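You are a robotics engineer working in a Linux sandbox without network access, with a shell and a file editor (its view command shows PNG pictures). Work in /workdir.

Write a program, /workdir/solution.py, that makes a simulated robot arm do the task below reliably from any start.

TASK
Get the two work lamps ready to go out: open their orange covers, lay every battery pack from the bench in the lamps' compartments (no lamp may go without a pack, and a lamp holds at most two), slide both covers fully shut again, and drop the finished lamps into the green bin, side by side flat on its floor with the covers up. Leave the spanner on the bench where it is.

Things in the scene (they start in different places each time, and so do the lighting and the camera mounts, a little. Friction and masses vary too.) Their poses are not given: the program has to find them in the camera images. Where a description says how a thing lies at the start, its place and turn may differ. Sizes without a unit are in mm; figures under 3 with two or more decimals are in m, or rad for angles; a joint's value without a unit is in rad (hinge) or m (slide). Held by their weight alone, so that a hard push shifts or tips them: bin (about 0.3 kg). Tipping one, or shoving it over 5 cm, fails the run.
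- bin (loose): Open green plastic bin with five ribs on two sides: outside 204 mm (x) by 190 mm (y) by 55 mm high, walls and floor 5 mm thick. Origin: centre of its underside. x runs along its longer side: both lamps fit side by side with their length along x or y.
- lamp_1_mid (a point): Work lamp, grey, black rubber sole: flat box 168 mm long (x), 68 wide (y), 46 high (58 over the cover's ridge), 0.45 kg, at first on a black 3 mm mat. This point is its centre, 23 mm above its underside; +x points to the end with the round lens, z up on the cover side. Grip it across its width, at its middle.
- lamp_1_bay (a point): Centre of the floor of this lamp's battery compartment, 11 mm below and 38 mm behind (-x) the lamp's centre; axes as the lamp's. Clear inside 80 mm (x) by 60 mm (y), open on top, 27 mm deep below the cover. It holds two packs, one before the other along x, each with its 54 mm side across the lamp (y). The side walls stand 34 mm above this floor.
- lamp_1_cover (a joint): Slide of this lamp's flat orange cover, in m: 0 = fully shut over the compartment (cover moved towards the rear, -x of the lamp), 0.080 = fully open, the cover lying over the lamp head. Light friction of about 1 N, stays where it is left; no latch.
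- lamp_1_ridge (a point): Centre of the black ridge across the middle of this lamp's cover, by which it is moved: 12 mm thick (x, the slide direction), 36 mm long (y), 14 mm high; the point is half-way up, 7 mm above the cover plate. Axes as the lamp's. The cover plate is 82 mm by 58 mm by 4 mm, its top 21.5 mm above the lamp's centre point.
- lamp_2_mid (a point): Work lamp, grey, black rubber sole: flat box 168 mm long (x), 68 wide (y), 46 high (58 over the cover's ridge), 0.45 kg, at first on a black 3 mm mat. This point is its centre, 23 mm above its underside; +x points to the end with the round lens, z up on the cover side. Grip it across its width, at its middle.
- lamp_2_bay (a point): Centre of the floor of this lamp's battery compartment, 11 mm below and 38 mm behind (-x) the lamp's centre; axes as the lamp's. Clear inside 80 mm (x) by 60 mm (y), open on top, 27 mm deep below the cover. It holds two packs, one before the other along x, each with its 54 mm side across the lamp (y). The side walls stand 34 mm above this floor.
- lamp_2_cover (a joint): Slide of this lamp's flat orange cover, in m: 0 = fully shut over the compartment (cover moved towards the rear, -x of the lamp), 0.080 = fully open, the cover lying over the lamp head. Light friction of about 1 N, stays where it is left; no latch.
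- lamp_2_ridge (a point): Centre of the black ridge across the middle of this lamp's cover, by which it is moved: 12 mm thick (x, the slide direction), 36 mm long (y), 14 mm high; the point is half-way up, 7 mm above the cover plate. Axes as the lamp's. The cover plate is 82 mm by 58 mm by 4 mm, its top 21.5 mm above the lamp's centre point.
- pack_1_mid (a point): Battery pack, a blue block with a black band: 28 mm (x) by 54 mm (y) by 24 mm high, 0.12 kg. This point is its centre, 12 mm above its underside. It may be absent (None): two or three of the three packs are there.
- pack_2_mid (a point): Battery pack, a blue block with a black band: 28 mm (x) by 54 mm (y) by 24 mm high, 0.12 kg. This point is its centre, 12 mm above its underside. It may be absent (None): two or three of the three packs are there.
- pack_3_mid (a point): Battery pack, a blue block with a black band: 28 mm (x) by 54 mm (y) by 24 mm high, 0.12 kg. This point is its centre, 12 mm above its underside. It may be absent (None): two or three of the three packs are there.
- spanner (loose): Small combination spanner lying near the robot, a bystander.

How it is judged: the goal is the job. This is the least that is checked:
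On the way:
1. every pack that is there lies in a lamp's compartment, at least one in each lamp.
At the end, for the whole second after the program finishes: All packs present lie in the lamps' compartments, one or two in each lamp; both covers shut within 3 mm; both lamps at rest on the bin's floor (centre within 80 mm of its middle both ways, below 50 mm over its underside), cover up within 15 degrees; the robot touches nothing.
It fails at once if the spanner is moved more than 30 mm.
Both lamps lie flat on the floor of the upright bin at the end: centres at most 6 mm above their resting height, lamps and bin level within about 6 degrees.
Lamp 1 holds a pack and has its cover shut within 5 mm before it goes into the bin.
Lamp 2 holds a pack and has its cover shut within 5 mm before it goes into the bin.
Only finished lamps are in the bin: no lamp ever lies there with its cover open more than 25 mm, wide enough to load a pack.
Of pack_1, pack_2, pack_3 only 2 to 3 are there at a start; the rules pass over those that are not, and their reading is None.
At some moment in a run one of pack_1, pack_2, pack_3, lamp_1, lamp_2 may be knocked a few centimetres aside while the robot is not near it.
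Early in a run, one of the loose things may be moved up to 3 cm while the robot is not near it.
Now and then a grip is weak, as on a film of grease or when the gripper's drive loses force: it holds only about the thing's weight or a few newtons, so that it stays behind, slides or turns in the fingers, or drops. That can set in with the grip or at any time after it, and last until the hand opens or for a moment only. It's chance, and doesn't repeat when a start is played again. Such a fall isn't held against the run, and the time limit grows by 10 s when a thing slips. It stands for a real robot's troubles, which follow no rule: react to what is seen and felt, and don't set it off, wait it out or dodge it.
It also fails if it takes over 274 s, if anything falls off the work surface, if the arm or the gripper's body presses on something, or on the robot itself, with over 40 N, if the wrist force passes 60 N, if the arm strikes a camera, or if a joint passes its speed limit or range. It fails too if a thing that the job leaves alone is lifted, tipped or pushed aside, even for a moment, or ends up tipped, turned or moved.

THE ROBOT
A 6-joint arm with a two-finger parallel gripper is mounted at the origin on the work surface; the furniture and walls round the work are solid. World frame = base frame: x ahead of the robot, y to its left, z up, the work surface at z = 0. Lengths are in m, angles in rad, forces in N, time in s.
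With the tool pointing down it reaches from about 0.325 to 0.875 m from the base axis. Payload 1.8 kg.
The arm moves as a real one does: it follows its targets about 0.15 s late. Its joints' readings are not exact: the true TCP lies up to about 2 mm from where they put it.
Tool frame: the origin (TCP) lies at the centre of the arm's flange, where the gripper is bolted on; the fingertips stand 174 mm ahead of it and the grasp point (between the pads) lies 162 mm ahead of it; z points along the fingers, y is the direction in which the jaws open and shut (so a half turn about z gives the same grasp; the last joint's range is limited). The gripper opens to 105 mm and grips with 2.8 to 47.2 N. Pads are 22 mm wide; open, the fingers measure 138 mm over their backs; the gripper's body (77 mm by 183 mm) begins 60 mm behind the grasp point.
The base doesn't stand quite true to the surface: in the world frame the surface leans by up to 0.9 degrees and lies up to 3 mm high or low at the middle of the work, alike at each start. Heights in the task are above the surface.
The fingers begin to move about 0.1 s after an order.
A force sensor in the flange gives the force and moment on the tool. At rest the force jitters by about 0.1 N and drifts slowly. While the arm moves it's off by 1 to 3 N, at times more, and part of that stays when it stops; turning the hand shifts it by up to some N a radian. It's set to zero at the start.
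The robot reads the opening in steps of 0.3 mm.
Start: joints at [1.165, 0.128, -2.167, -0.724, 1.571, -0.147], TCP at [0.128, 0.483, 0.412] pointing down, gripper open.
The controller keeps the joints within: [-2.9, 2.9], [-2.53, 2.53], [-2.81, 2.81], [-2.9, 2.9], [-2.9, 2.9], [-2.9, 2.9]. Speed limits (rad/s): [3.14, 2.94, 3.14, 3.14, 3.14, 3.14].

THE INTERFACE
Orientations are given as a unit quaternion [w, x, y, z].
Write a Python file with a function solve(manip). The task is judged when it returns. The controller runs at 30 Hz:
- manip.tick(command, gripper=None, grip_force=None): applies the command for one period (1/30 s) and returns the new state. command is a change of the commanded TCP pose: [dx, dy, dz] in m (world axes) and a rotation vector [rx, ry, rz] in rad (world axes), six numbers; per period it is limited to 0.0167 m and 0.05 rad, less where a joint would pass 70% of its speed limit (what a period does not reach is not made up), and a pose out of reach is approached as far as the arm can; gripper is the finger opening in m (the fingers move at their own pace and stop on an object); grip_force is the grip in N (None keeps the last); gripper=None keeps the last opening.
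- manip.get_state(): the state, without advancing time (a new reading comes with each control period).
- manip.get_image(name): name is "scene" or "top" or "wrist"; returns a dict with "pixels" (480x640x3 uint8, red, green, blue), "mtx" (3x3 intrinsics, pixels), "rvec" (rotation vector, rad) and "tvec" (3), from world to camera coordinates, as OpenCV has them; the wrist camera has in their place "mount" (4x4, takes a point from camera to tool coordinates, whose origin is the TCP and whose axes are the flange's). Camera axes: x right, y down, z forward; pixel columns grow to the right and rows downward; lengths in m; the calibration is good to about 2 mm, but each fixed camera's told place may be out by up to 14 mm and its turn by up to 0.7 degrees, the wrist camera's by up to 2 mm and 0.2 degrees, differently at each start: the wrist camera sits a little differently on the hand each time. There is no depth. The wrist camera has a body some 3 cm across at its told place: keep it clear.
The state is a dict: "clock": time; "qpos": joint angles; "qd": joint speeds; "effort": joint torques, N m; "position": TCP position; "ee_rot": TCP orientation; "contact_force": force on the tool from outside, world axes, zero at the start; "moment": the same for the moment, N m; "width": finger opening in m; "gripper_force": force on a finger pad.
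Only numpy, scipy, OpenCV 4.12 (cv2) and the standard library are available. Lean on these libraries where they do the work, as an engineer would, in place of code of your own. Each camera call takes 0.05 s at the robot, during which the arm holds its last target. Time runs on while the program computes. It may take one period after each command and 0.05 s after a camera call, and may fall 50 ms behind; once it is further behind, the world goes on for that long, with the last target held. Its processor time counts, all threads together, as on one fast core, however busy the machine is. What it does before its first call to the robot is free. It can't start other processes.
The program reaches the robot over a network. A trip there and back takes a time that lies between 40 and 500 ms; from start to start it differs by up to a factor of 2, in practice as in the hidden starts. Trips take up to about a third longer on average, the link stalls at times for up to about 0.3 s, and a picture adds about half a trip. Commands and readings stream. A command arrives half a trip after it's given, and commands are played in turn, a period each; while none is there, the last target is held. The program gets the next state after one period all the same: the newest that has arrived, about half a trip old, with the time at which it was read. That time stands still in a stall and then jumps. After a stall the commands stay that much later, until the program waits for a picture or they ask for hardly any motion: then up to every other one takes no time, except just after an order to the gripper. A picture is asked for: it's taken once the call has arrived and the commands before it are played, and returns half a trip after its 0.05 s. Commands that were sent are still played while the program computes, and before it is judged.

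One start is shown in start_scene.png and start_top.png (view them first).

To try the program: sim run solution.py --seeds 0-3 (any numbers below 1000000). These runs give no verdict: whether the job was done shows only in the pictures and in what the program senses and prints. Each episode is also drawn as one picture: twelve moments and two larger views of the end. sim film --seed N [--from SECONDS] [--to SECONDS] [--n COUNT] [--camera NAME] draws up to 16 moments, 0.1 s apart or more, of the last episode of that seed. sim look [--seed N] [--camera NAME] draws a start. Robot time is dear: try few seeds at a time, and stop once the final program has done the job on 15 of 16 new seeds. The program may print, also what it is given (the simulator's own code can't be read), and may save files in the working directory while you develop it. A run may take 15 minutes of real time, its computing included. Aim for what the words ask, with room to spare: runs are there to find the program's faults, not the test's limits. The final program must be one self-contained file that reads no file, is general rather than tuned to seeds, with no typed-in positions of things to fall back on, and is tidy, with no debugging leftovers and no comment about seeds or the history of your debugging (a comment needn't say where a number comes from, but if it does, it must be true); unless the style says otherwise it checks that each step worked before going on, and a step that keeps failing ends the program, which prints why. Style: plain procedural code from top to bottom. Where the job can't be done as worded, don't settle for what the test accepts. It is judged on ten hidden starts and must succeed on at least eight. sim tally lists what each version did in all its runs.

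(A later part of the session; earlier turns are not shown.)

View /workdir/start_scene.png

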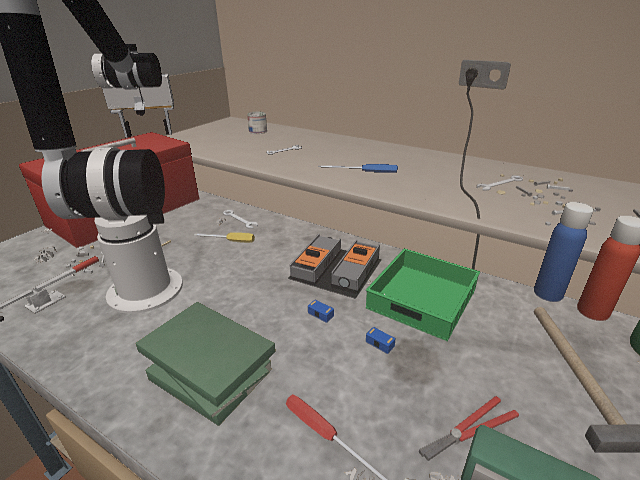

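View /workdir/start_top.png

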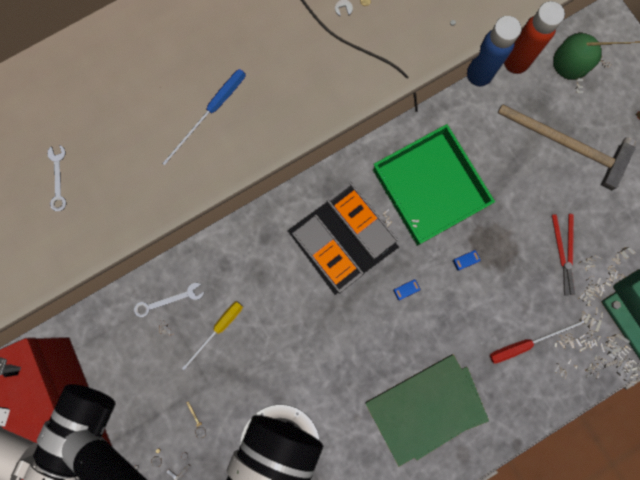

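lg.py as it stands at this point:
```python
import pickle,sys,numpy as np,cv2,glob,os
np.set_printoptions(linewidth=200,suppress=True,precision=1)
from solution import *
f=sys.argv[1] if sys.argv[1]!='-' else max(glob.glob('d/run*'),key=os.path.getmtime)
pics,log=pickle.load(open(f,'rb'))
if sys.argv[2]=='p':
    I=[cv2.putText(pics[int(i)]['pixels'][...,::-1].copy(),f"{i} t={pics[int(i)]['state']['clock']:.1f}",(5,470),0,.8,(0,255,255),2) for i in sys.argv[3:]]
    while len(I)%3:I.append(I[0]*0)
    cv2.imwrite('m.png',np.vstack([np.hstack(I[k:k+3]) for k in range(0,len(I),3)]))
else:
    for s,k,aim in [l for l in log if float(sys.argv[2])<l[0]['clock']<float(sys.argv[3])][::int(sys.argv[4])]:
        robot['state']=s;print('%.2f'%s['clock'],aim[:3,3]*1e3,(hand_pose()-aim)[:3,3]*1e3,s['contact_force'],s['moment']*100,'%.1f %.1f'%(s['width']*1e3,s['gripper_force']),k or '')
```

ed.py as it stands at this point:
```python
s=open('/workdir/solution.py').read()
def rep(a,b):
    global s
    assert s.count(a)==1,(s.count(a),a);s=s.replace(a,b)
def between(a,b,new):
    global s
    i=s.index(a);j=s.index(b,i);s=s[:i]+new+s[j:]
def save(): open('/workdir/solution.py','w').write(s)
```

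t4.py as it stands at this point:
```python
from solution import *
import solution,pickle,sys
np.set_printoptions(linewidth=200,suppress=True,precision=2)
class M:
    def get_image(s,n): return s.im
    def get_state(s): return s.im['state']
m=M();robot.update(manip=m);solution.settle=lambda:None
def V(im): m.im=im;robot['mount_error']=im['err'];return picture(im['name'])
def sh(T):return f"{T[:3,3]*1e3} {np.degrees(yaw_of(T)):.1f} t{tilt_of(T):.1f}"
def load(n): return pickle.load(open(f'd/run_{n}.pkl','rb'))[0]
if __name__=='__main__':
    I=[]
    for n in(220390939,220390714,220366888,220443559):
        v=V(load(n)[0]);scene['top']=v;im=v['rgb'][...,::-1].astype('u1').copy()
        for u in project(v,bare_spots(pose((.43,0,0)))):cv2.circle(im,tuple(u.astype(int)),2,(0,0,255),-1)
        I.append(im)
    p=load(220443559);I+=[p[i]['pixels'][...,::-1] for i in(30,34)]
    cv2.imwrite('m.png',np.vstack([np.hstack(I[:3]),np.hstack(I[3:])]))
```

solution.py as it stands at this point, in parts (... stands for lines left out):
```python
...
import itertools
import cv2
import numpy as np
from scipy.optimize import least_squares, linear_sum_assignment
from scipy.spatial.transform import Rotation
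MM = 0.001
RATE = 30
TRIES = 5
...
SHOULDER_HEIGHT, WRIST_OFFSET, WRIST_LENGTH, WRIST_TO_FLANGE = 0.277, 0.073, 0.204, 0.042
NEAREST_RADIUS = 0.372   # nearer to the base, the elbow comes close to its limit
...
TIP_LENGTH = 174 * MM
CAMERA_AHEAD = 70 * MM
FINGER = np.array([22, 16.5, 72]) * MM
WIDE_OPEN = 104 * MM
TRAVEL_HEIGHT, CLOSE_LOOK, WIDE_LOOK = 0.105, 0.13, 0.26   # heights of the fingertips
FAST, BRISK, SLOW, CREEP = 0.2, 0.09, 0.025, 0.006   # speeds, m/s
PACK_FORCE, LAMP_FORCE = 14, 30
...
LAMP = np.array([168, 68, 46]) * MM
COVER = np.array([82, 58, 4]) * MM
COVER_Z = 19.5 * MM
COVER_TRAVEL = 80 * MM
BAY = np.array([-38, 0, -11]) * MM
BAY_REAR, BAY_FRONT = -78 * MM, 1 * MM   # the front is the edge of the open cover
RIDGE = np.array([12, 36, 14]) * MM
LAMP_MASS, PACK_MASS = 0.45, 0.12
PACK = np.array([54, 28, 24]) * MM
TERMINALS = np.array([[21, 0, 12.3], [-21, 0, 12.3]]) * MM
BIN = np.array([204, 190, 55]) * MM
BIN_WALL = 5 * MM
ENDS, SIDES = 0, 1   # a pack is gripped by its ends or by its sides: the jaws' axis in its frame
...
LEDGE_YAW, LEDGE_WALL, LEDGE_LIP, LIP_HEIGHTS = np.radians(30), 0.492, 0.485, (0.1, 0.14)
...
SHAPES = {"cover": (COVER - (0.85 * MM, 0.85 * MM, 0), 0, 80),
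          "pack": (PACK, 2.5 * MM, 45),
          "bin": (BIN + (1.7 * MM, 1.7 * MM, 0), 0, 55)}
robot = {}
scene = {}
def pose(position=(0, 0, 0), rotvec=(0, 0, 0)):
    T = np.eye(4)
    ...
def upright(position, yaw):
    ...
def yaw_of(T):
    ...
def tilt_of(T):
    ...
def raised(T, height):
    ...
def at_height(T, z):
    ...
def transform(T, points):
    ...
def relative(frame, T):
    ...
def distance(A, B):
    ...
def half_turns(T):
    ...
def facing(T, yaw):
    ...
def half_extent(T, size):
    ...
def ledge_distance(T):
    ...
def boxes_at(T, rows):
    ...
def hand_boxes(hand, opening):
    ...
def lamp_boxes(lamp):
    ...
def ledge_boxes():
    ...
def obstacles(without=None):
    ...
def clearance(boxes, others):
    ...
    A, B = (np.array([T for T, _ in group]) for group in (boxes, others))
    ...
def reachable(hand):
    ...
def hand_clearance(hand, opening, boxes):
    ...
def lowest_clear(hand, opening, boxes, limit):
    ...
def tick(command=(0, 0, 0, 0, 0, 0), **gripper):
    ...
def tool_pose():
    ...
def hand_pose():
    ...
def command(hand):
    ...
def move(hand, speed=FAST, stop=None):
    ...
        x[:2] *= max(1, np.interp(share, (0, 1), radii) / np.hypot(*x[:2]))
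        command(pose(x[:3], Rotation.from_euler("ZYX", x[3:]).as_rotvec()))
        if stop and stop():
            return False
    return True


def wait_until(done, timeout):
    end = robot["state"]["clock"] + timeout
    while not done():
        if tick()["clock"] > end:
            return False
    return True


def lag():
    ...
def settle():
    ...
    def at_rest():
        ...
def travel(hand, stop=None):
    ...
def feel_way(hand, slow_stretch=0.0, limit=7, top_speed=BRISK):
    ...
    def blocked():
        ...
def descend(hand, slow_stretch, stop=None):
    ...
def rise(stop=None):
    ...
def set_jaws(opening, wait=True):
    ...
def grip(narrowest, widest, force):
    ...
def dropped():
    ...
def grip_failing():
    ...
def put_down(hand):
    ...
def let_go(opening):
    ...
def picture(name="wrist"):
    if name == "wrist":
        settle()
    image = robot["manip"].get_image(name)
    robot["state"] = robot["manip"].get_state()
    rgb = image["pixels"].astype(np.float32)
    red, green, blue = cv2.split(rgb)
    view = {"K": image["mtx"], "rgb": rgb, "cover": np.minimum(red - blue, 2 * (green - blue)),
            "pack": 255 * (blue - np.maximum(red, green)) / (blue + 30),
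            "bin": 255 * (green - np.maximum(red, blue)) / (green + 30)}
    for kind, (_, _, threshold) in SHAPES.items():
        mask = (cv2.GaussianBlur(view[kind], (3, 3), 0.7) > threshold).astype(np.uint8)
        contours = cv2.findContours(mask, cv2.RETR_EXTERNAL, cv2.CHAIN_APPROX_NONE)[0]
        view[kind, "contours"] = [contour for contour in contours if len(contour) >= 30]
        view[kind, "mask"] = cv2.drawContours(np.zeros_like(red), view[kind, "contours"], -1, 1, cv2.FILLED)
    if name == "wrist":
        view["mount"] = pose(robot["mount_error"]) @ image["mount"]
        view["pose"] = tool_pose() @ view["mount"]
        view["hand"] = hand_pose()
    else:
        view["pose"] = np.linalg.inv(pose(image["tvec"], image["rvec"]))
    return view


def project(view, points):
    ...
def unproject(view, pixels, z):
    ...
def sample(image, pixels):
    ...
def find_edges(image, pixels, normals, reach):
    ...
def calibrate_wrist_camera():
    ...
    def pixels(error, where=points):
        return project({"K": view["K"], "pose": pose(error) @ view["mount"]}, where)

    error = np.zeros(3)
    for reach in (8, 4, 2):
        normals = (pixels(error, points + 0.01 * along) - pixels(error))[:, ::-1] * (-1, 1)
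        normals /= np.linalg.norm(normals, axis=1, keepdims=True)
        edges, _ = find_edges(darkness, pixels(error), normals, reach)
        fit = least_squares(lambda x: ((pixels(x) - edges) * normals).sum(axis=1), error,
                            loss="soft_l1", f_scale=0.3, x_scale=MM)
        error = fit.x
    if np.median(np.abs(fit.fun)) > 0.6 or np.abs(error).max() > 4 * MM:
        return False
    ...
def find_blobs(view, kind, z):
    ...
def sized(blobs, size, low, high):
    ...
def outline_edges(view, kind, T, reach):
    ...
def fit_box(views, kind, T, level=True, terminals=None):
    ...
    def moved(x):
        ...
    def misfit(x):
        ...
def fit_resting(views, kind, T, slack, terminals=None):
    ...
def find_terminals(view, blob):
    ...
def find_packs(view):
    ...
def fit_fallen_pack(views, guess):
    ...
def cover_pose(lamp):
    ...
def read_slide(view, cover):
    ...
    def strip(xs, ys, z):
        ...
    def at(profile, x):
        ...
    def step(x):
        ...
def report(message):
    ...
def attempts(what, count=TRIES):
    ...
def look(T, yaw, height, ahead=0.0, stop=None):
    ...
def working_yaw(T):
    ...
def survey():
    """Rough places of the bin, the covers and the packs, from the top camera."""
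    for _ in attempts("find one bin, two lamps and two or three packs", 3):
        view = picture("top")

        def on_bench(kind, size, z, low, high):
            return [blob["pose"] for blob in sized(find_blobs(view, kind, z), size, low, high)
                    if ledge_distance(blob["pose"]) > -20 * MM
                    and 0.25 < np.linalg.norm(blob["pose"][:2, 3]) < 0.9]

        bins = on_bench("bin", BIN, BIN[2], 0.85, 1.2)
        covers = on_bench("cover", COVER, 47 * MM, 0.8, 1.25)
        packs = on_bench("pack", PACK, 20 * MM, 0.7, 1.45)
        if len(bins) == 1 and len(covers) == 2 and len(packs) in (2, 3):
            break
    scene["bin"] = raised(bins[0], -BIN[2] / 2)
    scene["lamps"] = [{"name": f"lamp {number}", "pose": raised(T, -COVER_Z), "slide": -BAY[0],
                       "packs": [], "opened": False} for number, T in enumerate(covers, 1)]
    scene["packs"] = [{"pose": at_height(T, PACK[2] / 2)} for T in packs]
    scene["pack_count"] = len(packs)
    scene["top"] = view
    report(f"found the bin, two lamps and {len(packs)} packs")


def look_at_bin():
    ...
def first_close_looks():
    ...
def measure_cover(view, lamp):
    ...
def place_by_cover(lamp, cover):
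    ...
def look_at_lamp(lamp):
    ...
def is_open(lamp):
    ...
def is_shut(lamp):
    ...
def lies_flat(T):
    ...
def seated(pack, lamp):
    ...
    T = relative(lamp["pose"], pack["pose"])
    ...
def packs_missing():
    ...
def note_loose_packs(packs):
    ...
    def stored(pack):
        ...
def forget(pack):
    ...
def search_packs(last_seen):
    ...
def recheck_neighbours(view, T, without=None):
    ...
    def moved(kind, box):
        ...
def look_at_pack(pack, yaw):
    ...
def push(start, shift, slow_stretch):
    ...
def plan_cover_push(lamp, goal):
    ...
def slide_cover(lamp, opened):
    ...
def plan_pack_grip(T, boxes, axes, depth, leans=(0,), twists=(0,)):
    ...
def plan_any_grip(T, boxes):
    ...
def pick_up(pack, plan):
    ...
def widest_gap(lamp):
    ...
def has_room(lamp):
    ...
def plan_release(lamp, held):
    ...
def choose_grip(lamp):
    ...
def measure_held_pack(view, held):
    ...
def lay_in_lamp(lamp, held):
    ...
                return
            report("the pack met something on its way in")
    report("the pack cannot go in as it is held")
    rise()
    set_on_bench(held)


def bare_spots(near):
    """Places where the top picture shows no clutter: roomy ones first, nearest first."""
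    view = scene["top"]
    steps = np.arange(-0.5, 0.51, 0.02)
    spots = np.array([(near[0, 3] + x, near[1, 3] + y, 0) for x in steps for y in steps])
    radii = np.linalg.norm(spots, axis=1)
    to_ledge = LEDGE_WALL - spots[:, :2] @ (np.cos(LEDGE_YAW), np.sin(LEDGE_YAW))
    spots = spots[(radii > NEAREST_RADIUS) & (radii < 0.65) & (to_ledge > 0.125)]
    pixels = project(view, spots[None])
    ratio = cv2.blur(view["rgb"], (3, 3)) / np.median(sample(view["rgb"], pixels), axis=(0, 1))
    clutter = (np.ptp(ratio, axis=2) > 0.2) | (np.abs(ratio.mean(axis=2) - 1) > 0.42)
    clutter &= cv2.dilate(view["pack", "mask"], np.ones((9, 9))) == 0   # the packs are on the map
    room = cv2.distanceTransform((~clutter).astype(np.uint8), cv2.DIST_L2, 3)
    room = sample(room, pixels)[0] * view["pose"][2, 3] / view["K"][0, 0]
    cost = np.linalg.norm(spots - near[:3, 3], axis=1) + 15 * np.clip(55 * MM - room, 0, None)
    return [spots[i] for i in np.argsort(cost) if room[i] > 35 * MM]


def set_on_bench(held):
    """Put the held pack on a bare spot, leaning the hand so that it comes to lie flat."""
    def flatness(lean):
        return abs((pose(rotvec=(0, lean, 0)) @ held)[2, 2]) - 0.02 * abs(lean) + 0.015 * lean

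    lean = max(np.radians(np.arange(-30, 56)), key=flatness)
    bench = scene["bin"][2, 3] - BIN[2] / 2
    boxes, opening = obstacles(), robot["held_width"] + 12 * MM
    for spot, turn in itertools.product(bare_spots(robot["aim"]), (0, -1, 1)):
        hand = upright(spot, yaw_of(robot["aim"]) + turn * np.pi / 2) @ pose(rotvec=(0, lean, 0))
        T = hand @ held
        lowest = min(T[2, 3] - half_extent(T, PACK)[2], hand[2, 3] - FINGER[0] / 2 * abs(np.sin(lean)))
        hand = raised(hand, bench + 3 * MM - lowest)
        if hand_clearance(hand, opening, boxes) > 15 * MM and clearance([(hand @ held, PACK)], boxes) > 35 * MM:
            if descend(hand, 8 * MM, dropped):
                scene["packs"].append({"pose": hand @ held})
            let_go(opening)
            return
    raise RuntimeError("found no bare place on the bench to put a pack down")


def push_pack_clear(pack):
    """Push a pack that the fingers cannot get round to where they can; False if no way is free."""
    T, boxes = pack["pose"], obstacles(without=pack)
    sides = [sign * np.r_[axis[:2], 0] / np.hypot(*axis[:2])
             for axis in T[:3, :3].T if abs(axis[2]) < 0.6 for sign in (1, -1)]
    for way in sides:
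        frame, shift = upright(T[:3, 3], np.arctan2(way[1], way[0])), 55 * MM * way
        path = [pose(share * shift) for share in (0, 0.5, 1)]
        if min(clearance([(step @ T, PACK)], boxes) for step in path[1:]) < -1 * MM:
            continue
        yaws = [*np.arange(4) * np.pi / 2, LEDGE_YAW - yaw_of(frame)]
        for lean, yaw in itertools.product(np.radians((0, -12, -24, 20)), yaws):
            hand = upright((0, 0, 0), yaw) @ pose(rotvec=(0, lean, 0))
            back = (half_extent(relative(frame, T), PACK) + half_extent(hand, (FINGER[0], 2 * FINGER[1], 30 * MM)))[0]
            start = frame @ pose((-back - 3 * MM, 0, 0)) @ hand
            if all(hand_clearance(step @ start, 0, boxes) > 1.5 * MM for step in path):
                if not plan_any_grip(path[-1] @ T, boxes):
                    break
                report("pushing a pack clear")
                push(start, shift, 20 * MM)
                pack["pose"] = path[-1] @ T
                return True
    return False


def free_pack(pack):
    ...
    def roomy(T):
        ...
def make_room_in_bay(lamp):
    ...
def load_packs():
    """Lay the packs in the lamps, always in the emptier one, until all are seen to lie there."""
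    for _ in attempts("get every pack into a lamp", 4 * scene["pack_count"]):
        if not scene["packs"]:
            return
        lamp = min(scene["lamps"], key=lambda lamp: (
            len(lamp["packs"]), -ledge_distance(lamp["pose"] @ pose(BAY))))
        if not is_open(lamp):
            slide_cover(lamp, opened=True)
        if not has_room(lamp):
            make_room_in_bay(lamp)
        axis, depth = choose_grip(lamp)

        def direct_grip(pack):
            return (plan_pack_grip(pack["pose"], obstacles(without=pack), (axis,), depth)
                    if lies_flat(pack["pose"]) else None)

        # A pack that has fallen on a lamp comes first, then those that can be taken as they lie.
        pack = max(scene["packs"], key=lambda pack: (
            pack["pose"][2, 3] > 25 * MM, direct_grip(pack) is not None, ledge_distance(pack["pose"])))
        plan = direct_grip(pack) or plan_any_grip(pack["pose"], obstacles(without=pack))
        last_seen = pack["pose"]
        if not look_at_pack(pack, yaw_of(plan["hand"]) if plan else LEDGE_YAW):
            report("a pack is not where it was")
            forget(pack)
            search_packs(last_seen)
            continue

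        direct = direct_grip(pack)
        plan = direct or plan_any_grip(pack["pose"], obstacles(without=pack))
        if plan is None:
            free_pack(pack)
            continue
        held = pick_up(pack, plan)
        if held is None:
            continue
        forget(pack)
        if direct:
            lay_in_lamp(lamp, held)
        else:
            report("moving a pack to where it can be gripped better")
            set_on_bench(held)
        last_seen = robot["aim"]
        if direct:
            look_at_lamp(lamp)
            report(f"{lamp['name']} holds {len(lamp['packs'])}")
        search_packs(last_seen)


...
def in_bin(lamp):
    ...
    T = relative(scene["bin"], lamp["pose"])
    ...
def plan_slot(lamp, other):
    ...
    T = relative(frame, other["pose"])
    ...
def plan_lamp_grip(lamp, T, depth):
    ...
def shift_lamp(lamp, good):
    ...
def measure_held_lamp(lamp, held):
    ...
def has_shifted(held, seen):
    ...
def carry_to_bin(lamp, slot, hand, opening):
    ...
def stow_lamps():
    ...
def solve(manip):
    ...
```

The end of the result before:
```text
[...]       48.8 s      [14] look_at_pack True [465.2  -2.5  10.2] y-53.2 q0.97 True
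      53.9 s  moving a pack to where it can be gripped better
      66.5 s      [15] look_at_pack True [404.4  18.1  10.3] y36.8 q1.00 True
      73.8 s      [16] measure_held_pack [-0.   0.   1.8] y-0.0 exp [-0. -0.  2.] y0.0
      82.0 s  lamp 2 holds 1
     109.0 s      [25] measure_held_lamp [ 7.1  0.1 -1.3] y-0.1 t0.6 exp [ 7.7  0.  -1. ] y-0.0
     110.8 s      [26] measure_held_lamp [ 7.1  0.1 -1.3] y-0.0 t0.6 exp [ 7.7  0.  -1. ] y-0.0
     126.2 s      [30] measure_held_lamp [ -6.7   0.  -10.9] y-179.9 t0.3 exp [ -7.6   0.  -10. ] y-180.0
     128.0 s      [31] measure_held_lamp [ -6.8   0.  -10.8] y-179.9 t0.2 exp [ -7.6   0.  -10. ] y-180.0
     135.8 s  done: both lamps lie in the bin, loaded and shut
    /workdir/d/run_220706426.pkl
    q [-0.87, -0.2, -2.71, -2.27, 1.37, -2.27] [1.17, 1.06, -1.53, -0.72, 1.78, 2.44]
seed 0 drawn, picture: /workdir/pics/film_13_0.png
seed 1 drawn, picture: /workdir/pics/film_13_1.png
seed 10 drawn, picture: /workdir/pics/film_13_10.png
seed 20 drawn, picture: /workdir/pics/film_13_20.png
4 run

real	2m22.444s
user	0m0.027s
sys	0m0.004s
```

```bash
cd /workdir; grep -A60 "seed 0:" o2.txt | sed -n '/75.7/,/seed 1/p' | cut -c1-150; sim film --seed 0 --from 82 --to 89.2 --n 12 --camera scene;  sim film --seed 20 --from 50 --to 66 --n 12 --camera scene; grep -E " (3[3-6]|4[0-3])\.[0-9] s" o2.txt | sed -n 1,30p | cut -c1-120; python3 lg.py d/run_220746893.pkl 35.6 36.8 2;python3 lg.py d/run_220746893.pkl 42.2 43.2 2
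```

```text
      75.7 s  the grip on the pack did not hold
      78.6 s      [20] look_at_pack True [426.5  94.6   9.7] y127.0 t0.0 q1.00 True
      82.3 s        feel dev first 0.6 max 0.8 end [ 0.2 -0.   0.6] F 1.9
      82.8 s      [20] grip True w54.0 f14.0
      83.8 s  moving a pack to where it can be gripped better
seed 1: ran (167.55 s, 2.02 s of it while the program computed)
picture: /workdir/pics/part_1_0.png
picture: /workdir/pics/part_2_20.png
      35.3 s      [12] measure_held_pack [-0.   0.1  1.6] y-0.1 t0.0 exp [0. 0. 2.] y-0.0 t0.0
      43.1 s      [13] look_at_lamp lamp 1 [ 511.3 -263.6   24.3] y20.8 t0.0 s=80.0 ['[-37.    1.4  -0.2] y90.0 t0.0']
      43.1 s  lamp 1 holds 1
      35.5 s        feel dev first 1.0 max 3.1 end [ 0.7 -1.   0.6] F 1.8
      36.1 s      [11] grip True w27.8 f12.0
      36.6 s  the grip on the pack did not hold
      42.3 s        feel dev first 0.9 max 3.2 end [ 0.6 -1.1  0.6] F 1.8
      42.9 s      [12] grip True w28.1 f6.1
      43.0 s  the grip on the pack did not hold
      33.9 s        feel dev first 3.7 max 3.7 end [ 0.1 -1.   0.6] F 1.4
      34.5 s      [11] grip True w27.8 f14.0
      41.5 s        feel dev first 1.1 max 2.0 end [0.6 0.1 0.6] F 1.9
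      33.4 s      [11] grip True w27.8 f14.0
      36.2 s      [12] measure_held_pack [0.7 0.  1.7] y0.1 t0.0 exp [0. 0. 2.] y0.0 t0.0
      40.0 s        feel dev first 0.8 max 2.4 end [-0.  -0.4  0.6] F 2.1
35.62 [ 360.9 -325.3    8.9] [ 0.6 -1.   0.4] [-10.    8.2   0.6] [  1.3   5.5 -18. ] 39.9 0.0 
35.68 [ 360.9 -325.3    8.9] [ 0.6 -1.   0.4] [-10.1   8.2   0.8] [  1.6   5.  -17.2] 39.9 0.0 
35.76 [ 360.9 -325.3    8.9] [ 0.7 -1.   0.4] [-9.9  8.3  0.5] [  0.8   5.1 -17.3] 39.9 0.0 
35.83 [ 360.9 -325.3    8.9] [ 0.7 -1.   0.4] [-10.    8.4   0.6] [  0.9   5.9 -17.4] 34.8 0.0 
35.89 [ 360.9 -325.3    8.9] [ 0.7 -1.   0.4] [-9.2  9.   0.6] [  9.   -8.3 -18.2] 27.8 14.0 
35.96 [ 360.9 -325.3    8.9] [ 0.7 -1.   0.4] [-10.1   8.    0.6] [ -1.1  10.4 -18.4] 27.8 14.0 
36.02 [ 360.9 -325.3    8.9] [ 0.7 -1.   0.4] [-10.    8.2   0.4] [  0.1  10.6 -17.8] 27.8 14.0 
36.09 [ 360.9 -325.3    8.9] [ 0.7 -1.   0.4] [-10.1   8.1   0.2] [ -0.8  10.5 -17.6] 27.8 11.3 
36.14 [ 360.9 -325.3    9.2] [ 0.7 -1.   0.2] [-10.3   8.2   0.5] [ -0.6  10.  -17.7] 27.8 11.1 
36.23 [ 360.9 -325.3   11. ] [ 0.7 -1.  -1.6] [-10.2   8.    0.3] [ -0.7   9.7 -18.2] 27.8 11.1 
36.28 [ 360.9 -325.3   15. ] [ 0.7 -1.  -5.6] [-10.2   8.    0.4] [ -0.6  10.3 -17.3] 27.8 11.1 
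36.36 [ 360.9 -325.3   21.7] [  0.7  -1.  -12.3] [-10.2   8.2   0.5] [ -1.1   9.6 -17.8] 27.8 11.1 
36.42 [ 360.9 -325.3   30.8] [  0.6  -1.  -21.4] [-9.1  7.3  1.4] [-10.3  -1.1 -17.9] 27.8 11.1 
36.49 [ 360.9 -325.3   41.8] [ -0.2  -0.  -31.7] [-9.5  7.7 -1. ] [  0.3   3.7 -17.4] 27.8 11.1 
36.56 [ 360.9 -325.3   53.9] [ -1.3   1.3 -40.8] [-9.9  8.7 -2.5] [  2.9   6.4 -17.1] 27.8 11.1 
36.62 [ 360.9 -325.3   66.2] [ -1.3   1.3 -46.8] [-10.4   8.2  -1.8] [  2.3   7.3 -17.8] 27.8 11.1 
36.69 [ 360.9 -325.3   77.9] [ -0.7   0.7 -47.2] [-9.7  7.2  0.6] [  2.2   5.  -17.3] 9.0 0.0 {'gripper': np.float64(0.04000000000000001)}
36.76 [ 360.9 -325.3   77.9] [ -0.3   0.2 -35.6] [-9.7  8.1 -0.2] [  2.9   5.1 -17.4] 2.2 0.0 
42.22 [ 359.9 -323.1    8.8] [ 0.2 -0.8  1.3] [-9.9  8.4  0.6] [  1.    4.8 -17.2] 39.9 0.0 
42.27 [ 359.9 -323.1    8.8] [ 0.2 -0.8  0.9] [-9.5  8.4  1. ] [  1.1   6.1 -17.6] 39.9 0.0 
42.34 [ 359.9 -323.1    8.8] [ 0.3 -0.9  0.6] [-9.7  8.2  0.9] [  1.1   5.1 -17.8] 39.9 0.0 
42.40 [ 359.9 -323.1    8.8] [ 0.3 -0.9  0.3] [-10.    8.2   0.7] [  0.9   5.6 -17.4] 39.9 0.0 
42.48 [ 359.9 -323.1    8.8] [ 0.3 -0.9  0.3] [-10.    8.5   0.6] [  1.2   5.3 -17.5] 39.9 0.0 
42.54 [ 359.9 -323.1    8.8] [ 0.3 -1.   0.3] [-9.9  8.6  0.8] [  1.5   5.4 -17.8] 39.9 0.0 
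42.62 [ 359.9 -323.1    8.8] [ 0.4 -1.   0.3] [-9.9  8.4  0.4] [  1.3   5.4 -16.6] 38.5 0.0 
42.68 [ 359.9 -323.1    8.8] [ 0.4 -1.   0.3] [-9.8  8.5  0.4] [  1.5   5.3 -17.7] 29.5 0.0 
42.75 [ 359.9 -323.1    8.8] [ 0.3 -1.   0.3] [-10.    8.2   0.4] [  1.3   9.9 -17.9] 27.8 14.0 
42.82 [ 359.9 -323.1    8.8] [ 0.3 -1.   0.3] [-10.1   8.4   0.5] [  1.8   9.8 -18.1] 27.8 14.0 
42.88 [ 359.9 -323.1    8.8] [ 0.3 -1.   0.3] [-10.1   8.1   0.3] [ -1.3  11.1 -17.7] 28.1 6.1 
42.95 [ 359.9 -323.1    8.8] [ 0.3 -1.   0.3] [-10.    8.4   0.4] [ -0.1   9.5 -17.7] 28.1 3.4 {'gripper': 0.0, 'grip_force': 12}
43.01 [ 359.7 -323.     8.8] [ 0.5 -1.1  0.3] [-10.1   8.2   0.4] [ -0.3   9.  -17.9] 28.1 3.3 
43.08 [ 359.6 -322.9    8.8] [ 0.7 -1.2  0.3] [-9.9  8.3  0.4] [ -0.1   9.1 -17.9] 28.1 3.3 
43.15 [ 359.6 -322.9    8.8] [ 0.7 -1.2  0.3] [-10.1   8.3   0.5] [ -0.1   9.4 -18.5] 28.1 3.3
```

View /workdir/pics/part_1_0.png

View /workdir/pics/part_2_20.png

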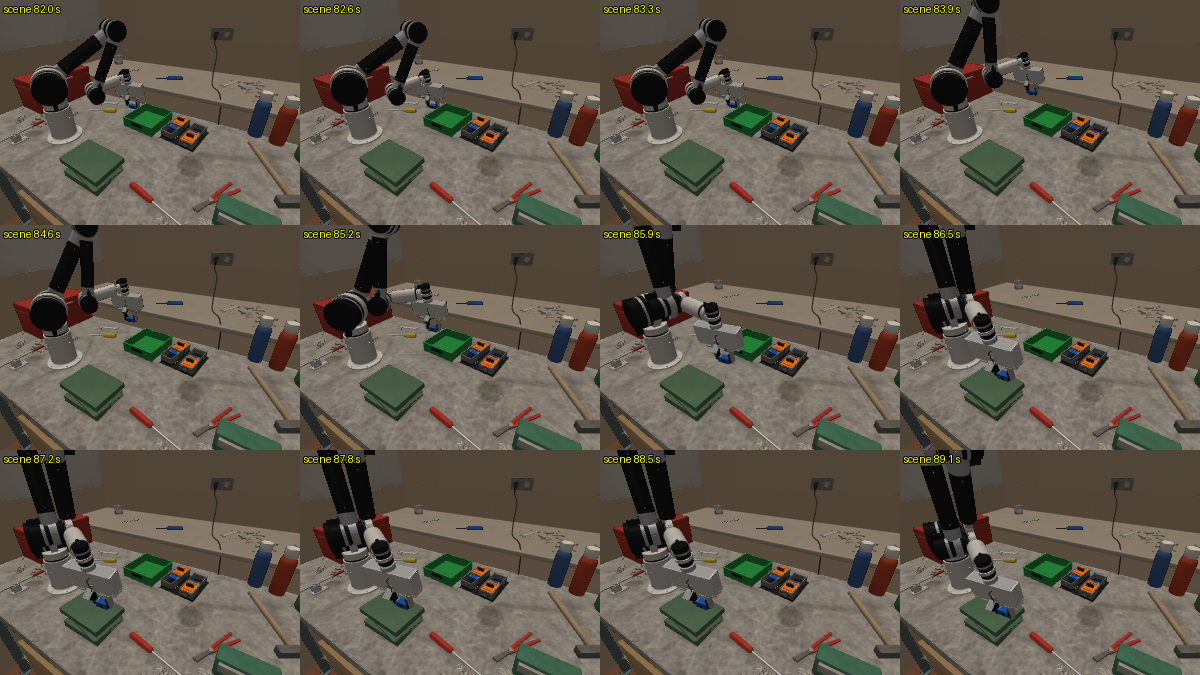

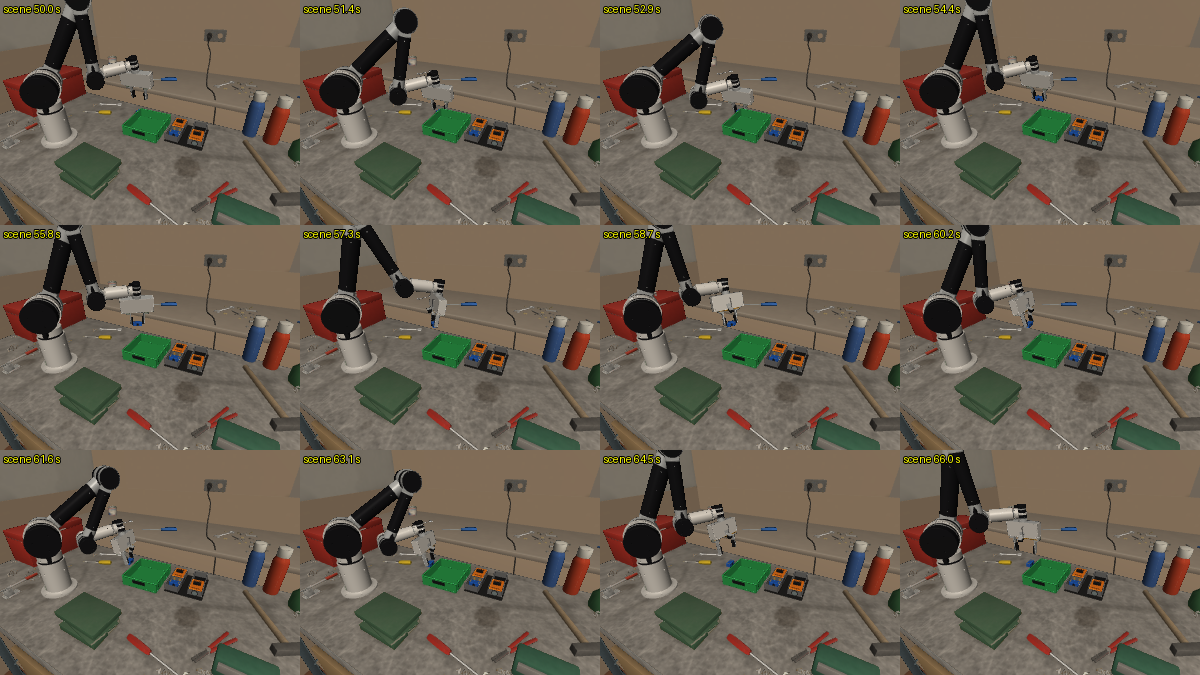

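```bash
cd /workdir; python3 - <<'E'
import sys;sys.path.insert(0,'/workdir')
from ed import *
between('def move(','def wait_until','''def coordinates(hand):
    return np.r_[hand[:3, 3], Rotation.from_matrix(hand[:3, :3]).as_euler("ZYX")]


def route(first, last, shares):
    """Hand poses along the straight way from first to last, bent outwards near the base."""
    start, end = coordinates(first), coordinates(last)
    radii = np.minimum([np.hypot(*start[:2]), np.hypot(*end[:2])], NEAREST_RADIUS)
    for share in shares:
        x = start + share * (end - start)
        x[:2] *= max(1, np.interp(share, (0, 1), radii) / np.hypot(*x[:2]))
        yield pose(x[:3], Rotation.from_euler("ZYX", x[3:]).as_rotvec())


def move(hand, speed=FAST, stop=None):
    """Move smoothly to `hand`; False if stop() cut it short."""
    change = coordinates(hand) - coordinates(robot["aim"])
    length = np.linalg.norm(change[:3]) + 0.4 * np.linalg.norm(change[4:])   # leaning swings the wrist
    duration = max(length / speed, np.linalg.norm(change[3:]) / 0.75, 2.4 * np.sqrt(length))
    t = np.linspace(0, 1, int(duration * RATE) + 2)[1:]
    for step in route(robot["aim"], hand, t ** 3 * (10 - 15 * t + 6 * t * t)):
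        command(step)
        if stop and stop():
            return False
    return True


''')
between('def bare_spots','def push_pack_clear','''def bare_spots(near):
    """Places where the top picture shows no clutter: roomy ones first, nearest first."""
    view = scene["top"]
    steps = np.arange(-0.5, 0.51, 0.015)
    spots = np.array([(near[0, 3] + x, near[1, 3] + y, 0) for x in steps for y in steps])
    radii = np.linalg.norm(spots, axis=1)
    to_ledge = LEDGE_WALL - spots[:, :2] @ (np.cos(LEDGE_YAW), np.sin(LEDGE_YAW))
    spots = spots[(radii > NEAREST_RADIUS) & (radii < 0.65) & (to_ledge > 0.11)]
    pixels = project(view, spots[None])

    def room_to(mask):
        gaps = cv2.distanceTransform((mask == 0).astype(np.uint8), cv2.DIST_L2, 3)
        return sample(gaps, pixels)[0] * view["pose"][2, 3] / view["K"][0, 0]

    ratio = cv2.blur(view["rgb"], (3, 3)) / np.median(sample(view["rgb"], pixels), axis=(0, 1))
    clutter = ((np.ptp(ratio, axis=2) > 0.2) | (np.abs(ratio.mean(axis=2) - 1) > 0.42)).astype(np.uint8)
    clutter[cv2.dilate(view["pack", "mask"], np.ones((9, 9))) > 0] = 0   # the packs are on the map
    # Bulky clutter may be tall, so the whole hand keeps off it; the bin and the mat are not.
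    bulky = cv2.morphologyEx(clutter, cv2.MORPH_OPEN, np.ones((13, 13)))
    for x, y in scene["work_pixels"]:
        cv2.circle(bulky, (int(x), int(y)), int(0.18 * view["K"][0, 0] / view["pose"][2, 3]), 0, cv2.FILLED)
    room = room_to(clutter)
    usable = (room > 30 * MM) & (room_to(bulky) > 0.11)
    cost = np.linalg.norm(spots - near[:3, 3], axis=1) + 8 * np.clip(50 * MM - room, 0, None)
    return spots[usable][np.argsort(cost[usable])]


def set_on_bench(held):
    """Put the held pack on a bare spot, leaning the hand just enough for it to settle flat."""
    def awkwardness(lean):
        tilt = np.degrees(np.arccos(min(abs((pose(rotvec=(0, lean, 0)) @ held)[2, 2]), 1)))
        return max(tilt - 20, 0) + 10 * abs(lean) - 2 * lean

    lean = min(np.radians(np.arange(-30, 56)), key=awkwardness)
    bench = scene["bin"][2, 3] - BIN[2] / 2
    boxes, opening = obstacles(), robot["held_width"] + 12 * MM
    yaws = [yaw_of(robot["aim"]), LEDGE_YAW, LEDGE_YAW - np.pi / 2, LEDGE_YAW - np.pi / 4]
    for spot, yaw in itertools.product(bare_spots(robot["aim"]), yaws):
        hand = upright(spot, yaw) @ pose(rotvec=(0, lean, 0))
        T = hand @ held
        lowest = min(T[2, 3] - half_extent(T, PACK)[2], hand[2, 3] - FINGER[0] / 2 * abs(np.sin(lean)))
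        hand = raised(hand, bench + 3 * MM - lowest)
        T = hand @ held
        if (hand_clearance(hand, opening, boxes) > 10 * MM
                and clearance([(T, PACK)], boxes) > 30 * MM
                and all(map(reachable, route(robot["aim"], at_height(hand, TRAVEL_HEIGHT), (0.25, 0.5, 0.75))))
                and plan_pack_grip(upright((*T[:2, 3], bench + PACK[2] / 2), yaw_of(T)), boxes, (SIDES,), 14 * MM)):
            if descend(hand, 8 * MM, dropped):
                scene["packs"].append({"pose": upright(T[:3, 3], yaw_of(T))})
            let_go(opening)
            return
    raise RuntimeError("found no bare place on the bench to put a pack down")


''')
rep('''    scene["top"] = view
''','''    scene["top"] = view
    scene["work_pixels"] = project(view, [T[:3, 3] for T in bins + covers])
''')
rep('4 * scene["pack_count"]','6 * scene["pack_count"]')
save()
E
cat > t6.py <<'E'
from t4 import *
import glob,time
I=[]
for f in sorted(glob.glob('d/run_*'))[1:7]:
    pics,log=pickle.load(open(f,'rb'));m.im=pics[0];robot['state']=pics[0]['state'];robot['mount_error']=np.zeros(3);survey()
    v=scene['top'];im=v['rgb'][...,::-1].astype('u1').copy();t=time.time();S=bare_spots(pose((.43,0.08,0)));print(time.time()-t,len(S))
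    for i,u in enumerate(project(v,S)):cv2.circle(im,tuple(u.astype(int)),1+(i<5),(0,255*(i<5),255),-1)
    I.append(im)
cv2.imwrite('m.png',np.vstack([np.hstack(I[:3]),np.hstack(I[3:])]))
_,log=pickle.load(open('d/run_220746893.pkl','rb'))
qd=np.array([abs(l[0]['qd']) for l in log]);
for j in range(6):k=qd[:,j].argmax();print(j,qd[k,j],log[k][0]['clock'],sh(log[k][2]))
E
python3 t6.py
```

View /workdir/m.png

```text
   0.1 s  found the bin, two lamps and 3 packs
0.04129171371459961 244
   0.2 s  found the bin, two lamps and 2 packs
0.0375208854675293 0
   0.2 s  found the bin, two lamps and 2 packs
0.04196500778198242 271
   0.2 s  found the bin, two lamps and 3 packs
0.03968095779418945 217
   0.2 s  found the bin, two lamps and 2 packs
0.0396876335144043 179
   0.2 s  found the bin, two lamps and 2 packs
0.03972029685974121 179
0 1.1817225231575867 2.95 [371.15  25.07 222.68] 50.5 t0.1
1 1.1487579000412325 79.8583 [491.16  64.15 105.  ] 14.7 t24.0
2 1.005444449166898 149.3083 [ 420.41 -199.2   130.  ] 35.2 t0.0
3 2.103812881870711 79.8167 [491.11  64.12 105.01] 14.7 t24.0
4 0.7904785130172094 93.3583 [356.61 106.42 114.16] -47.9 t1.9
5 1.9992474994261586 102.85 [ 413.89 -141.55  105.  ] 9.0 t0.0
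```

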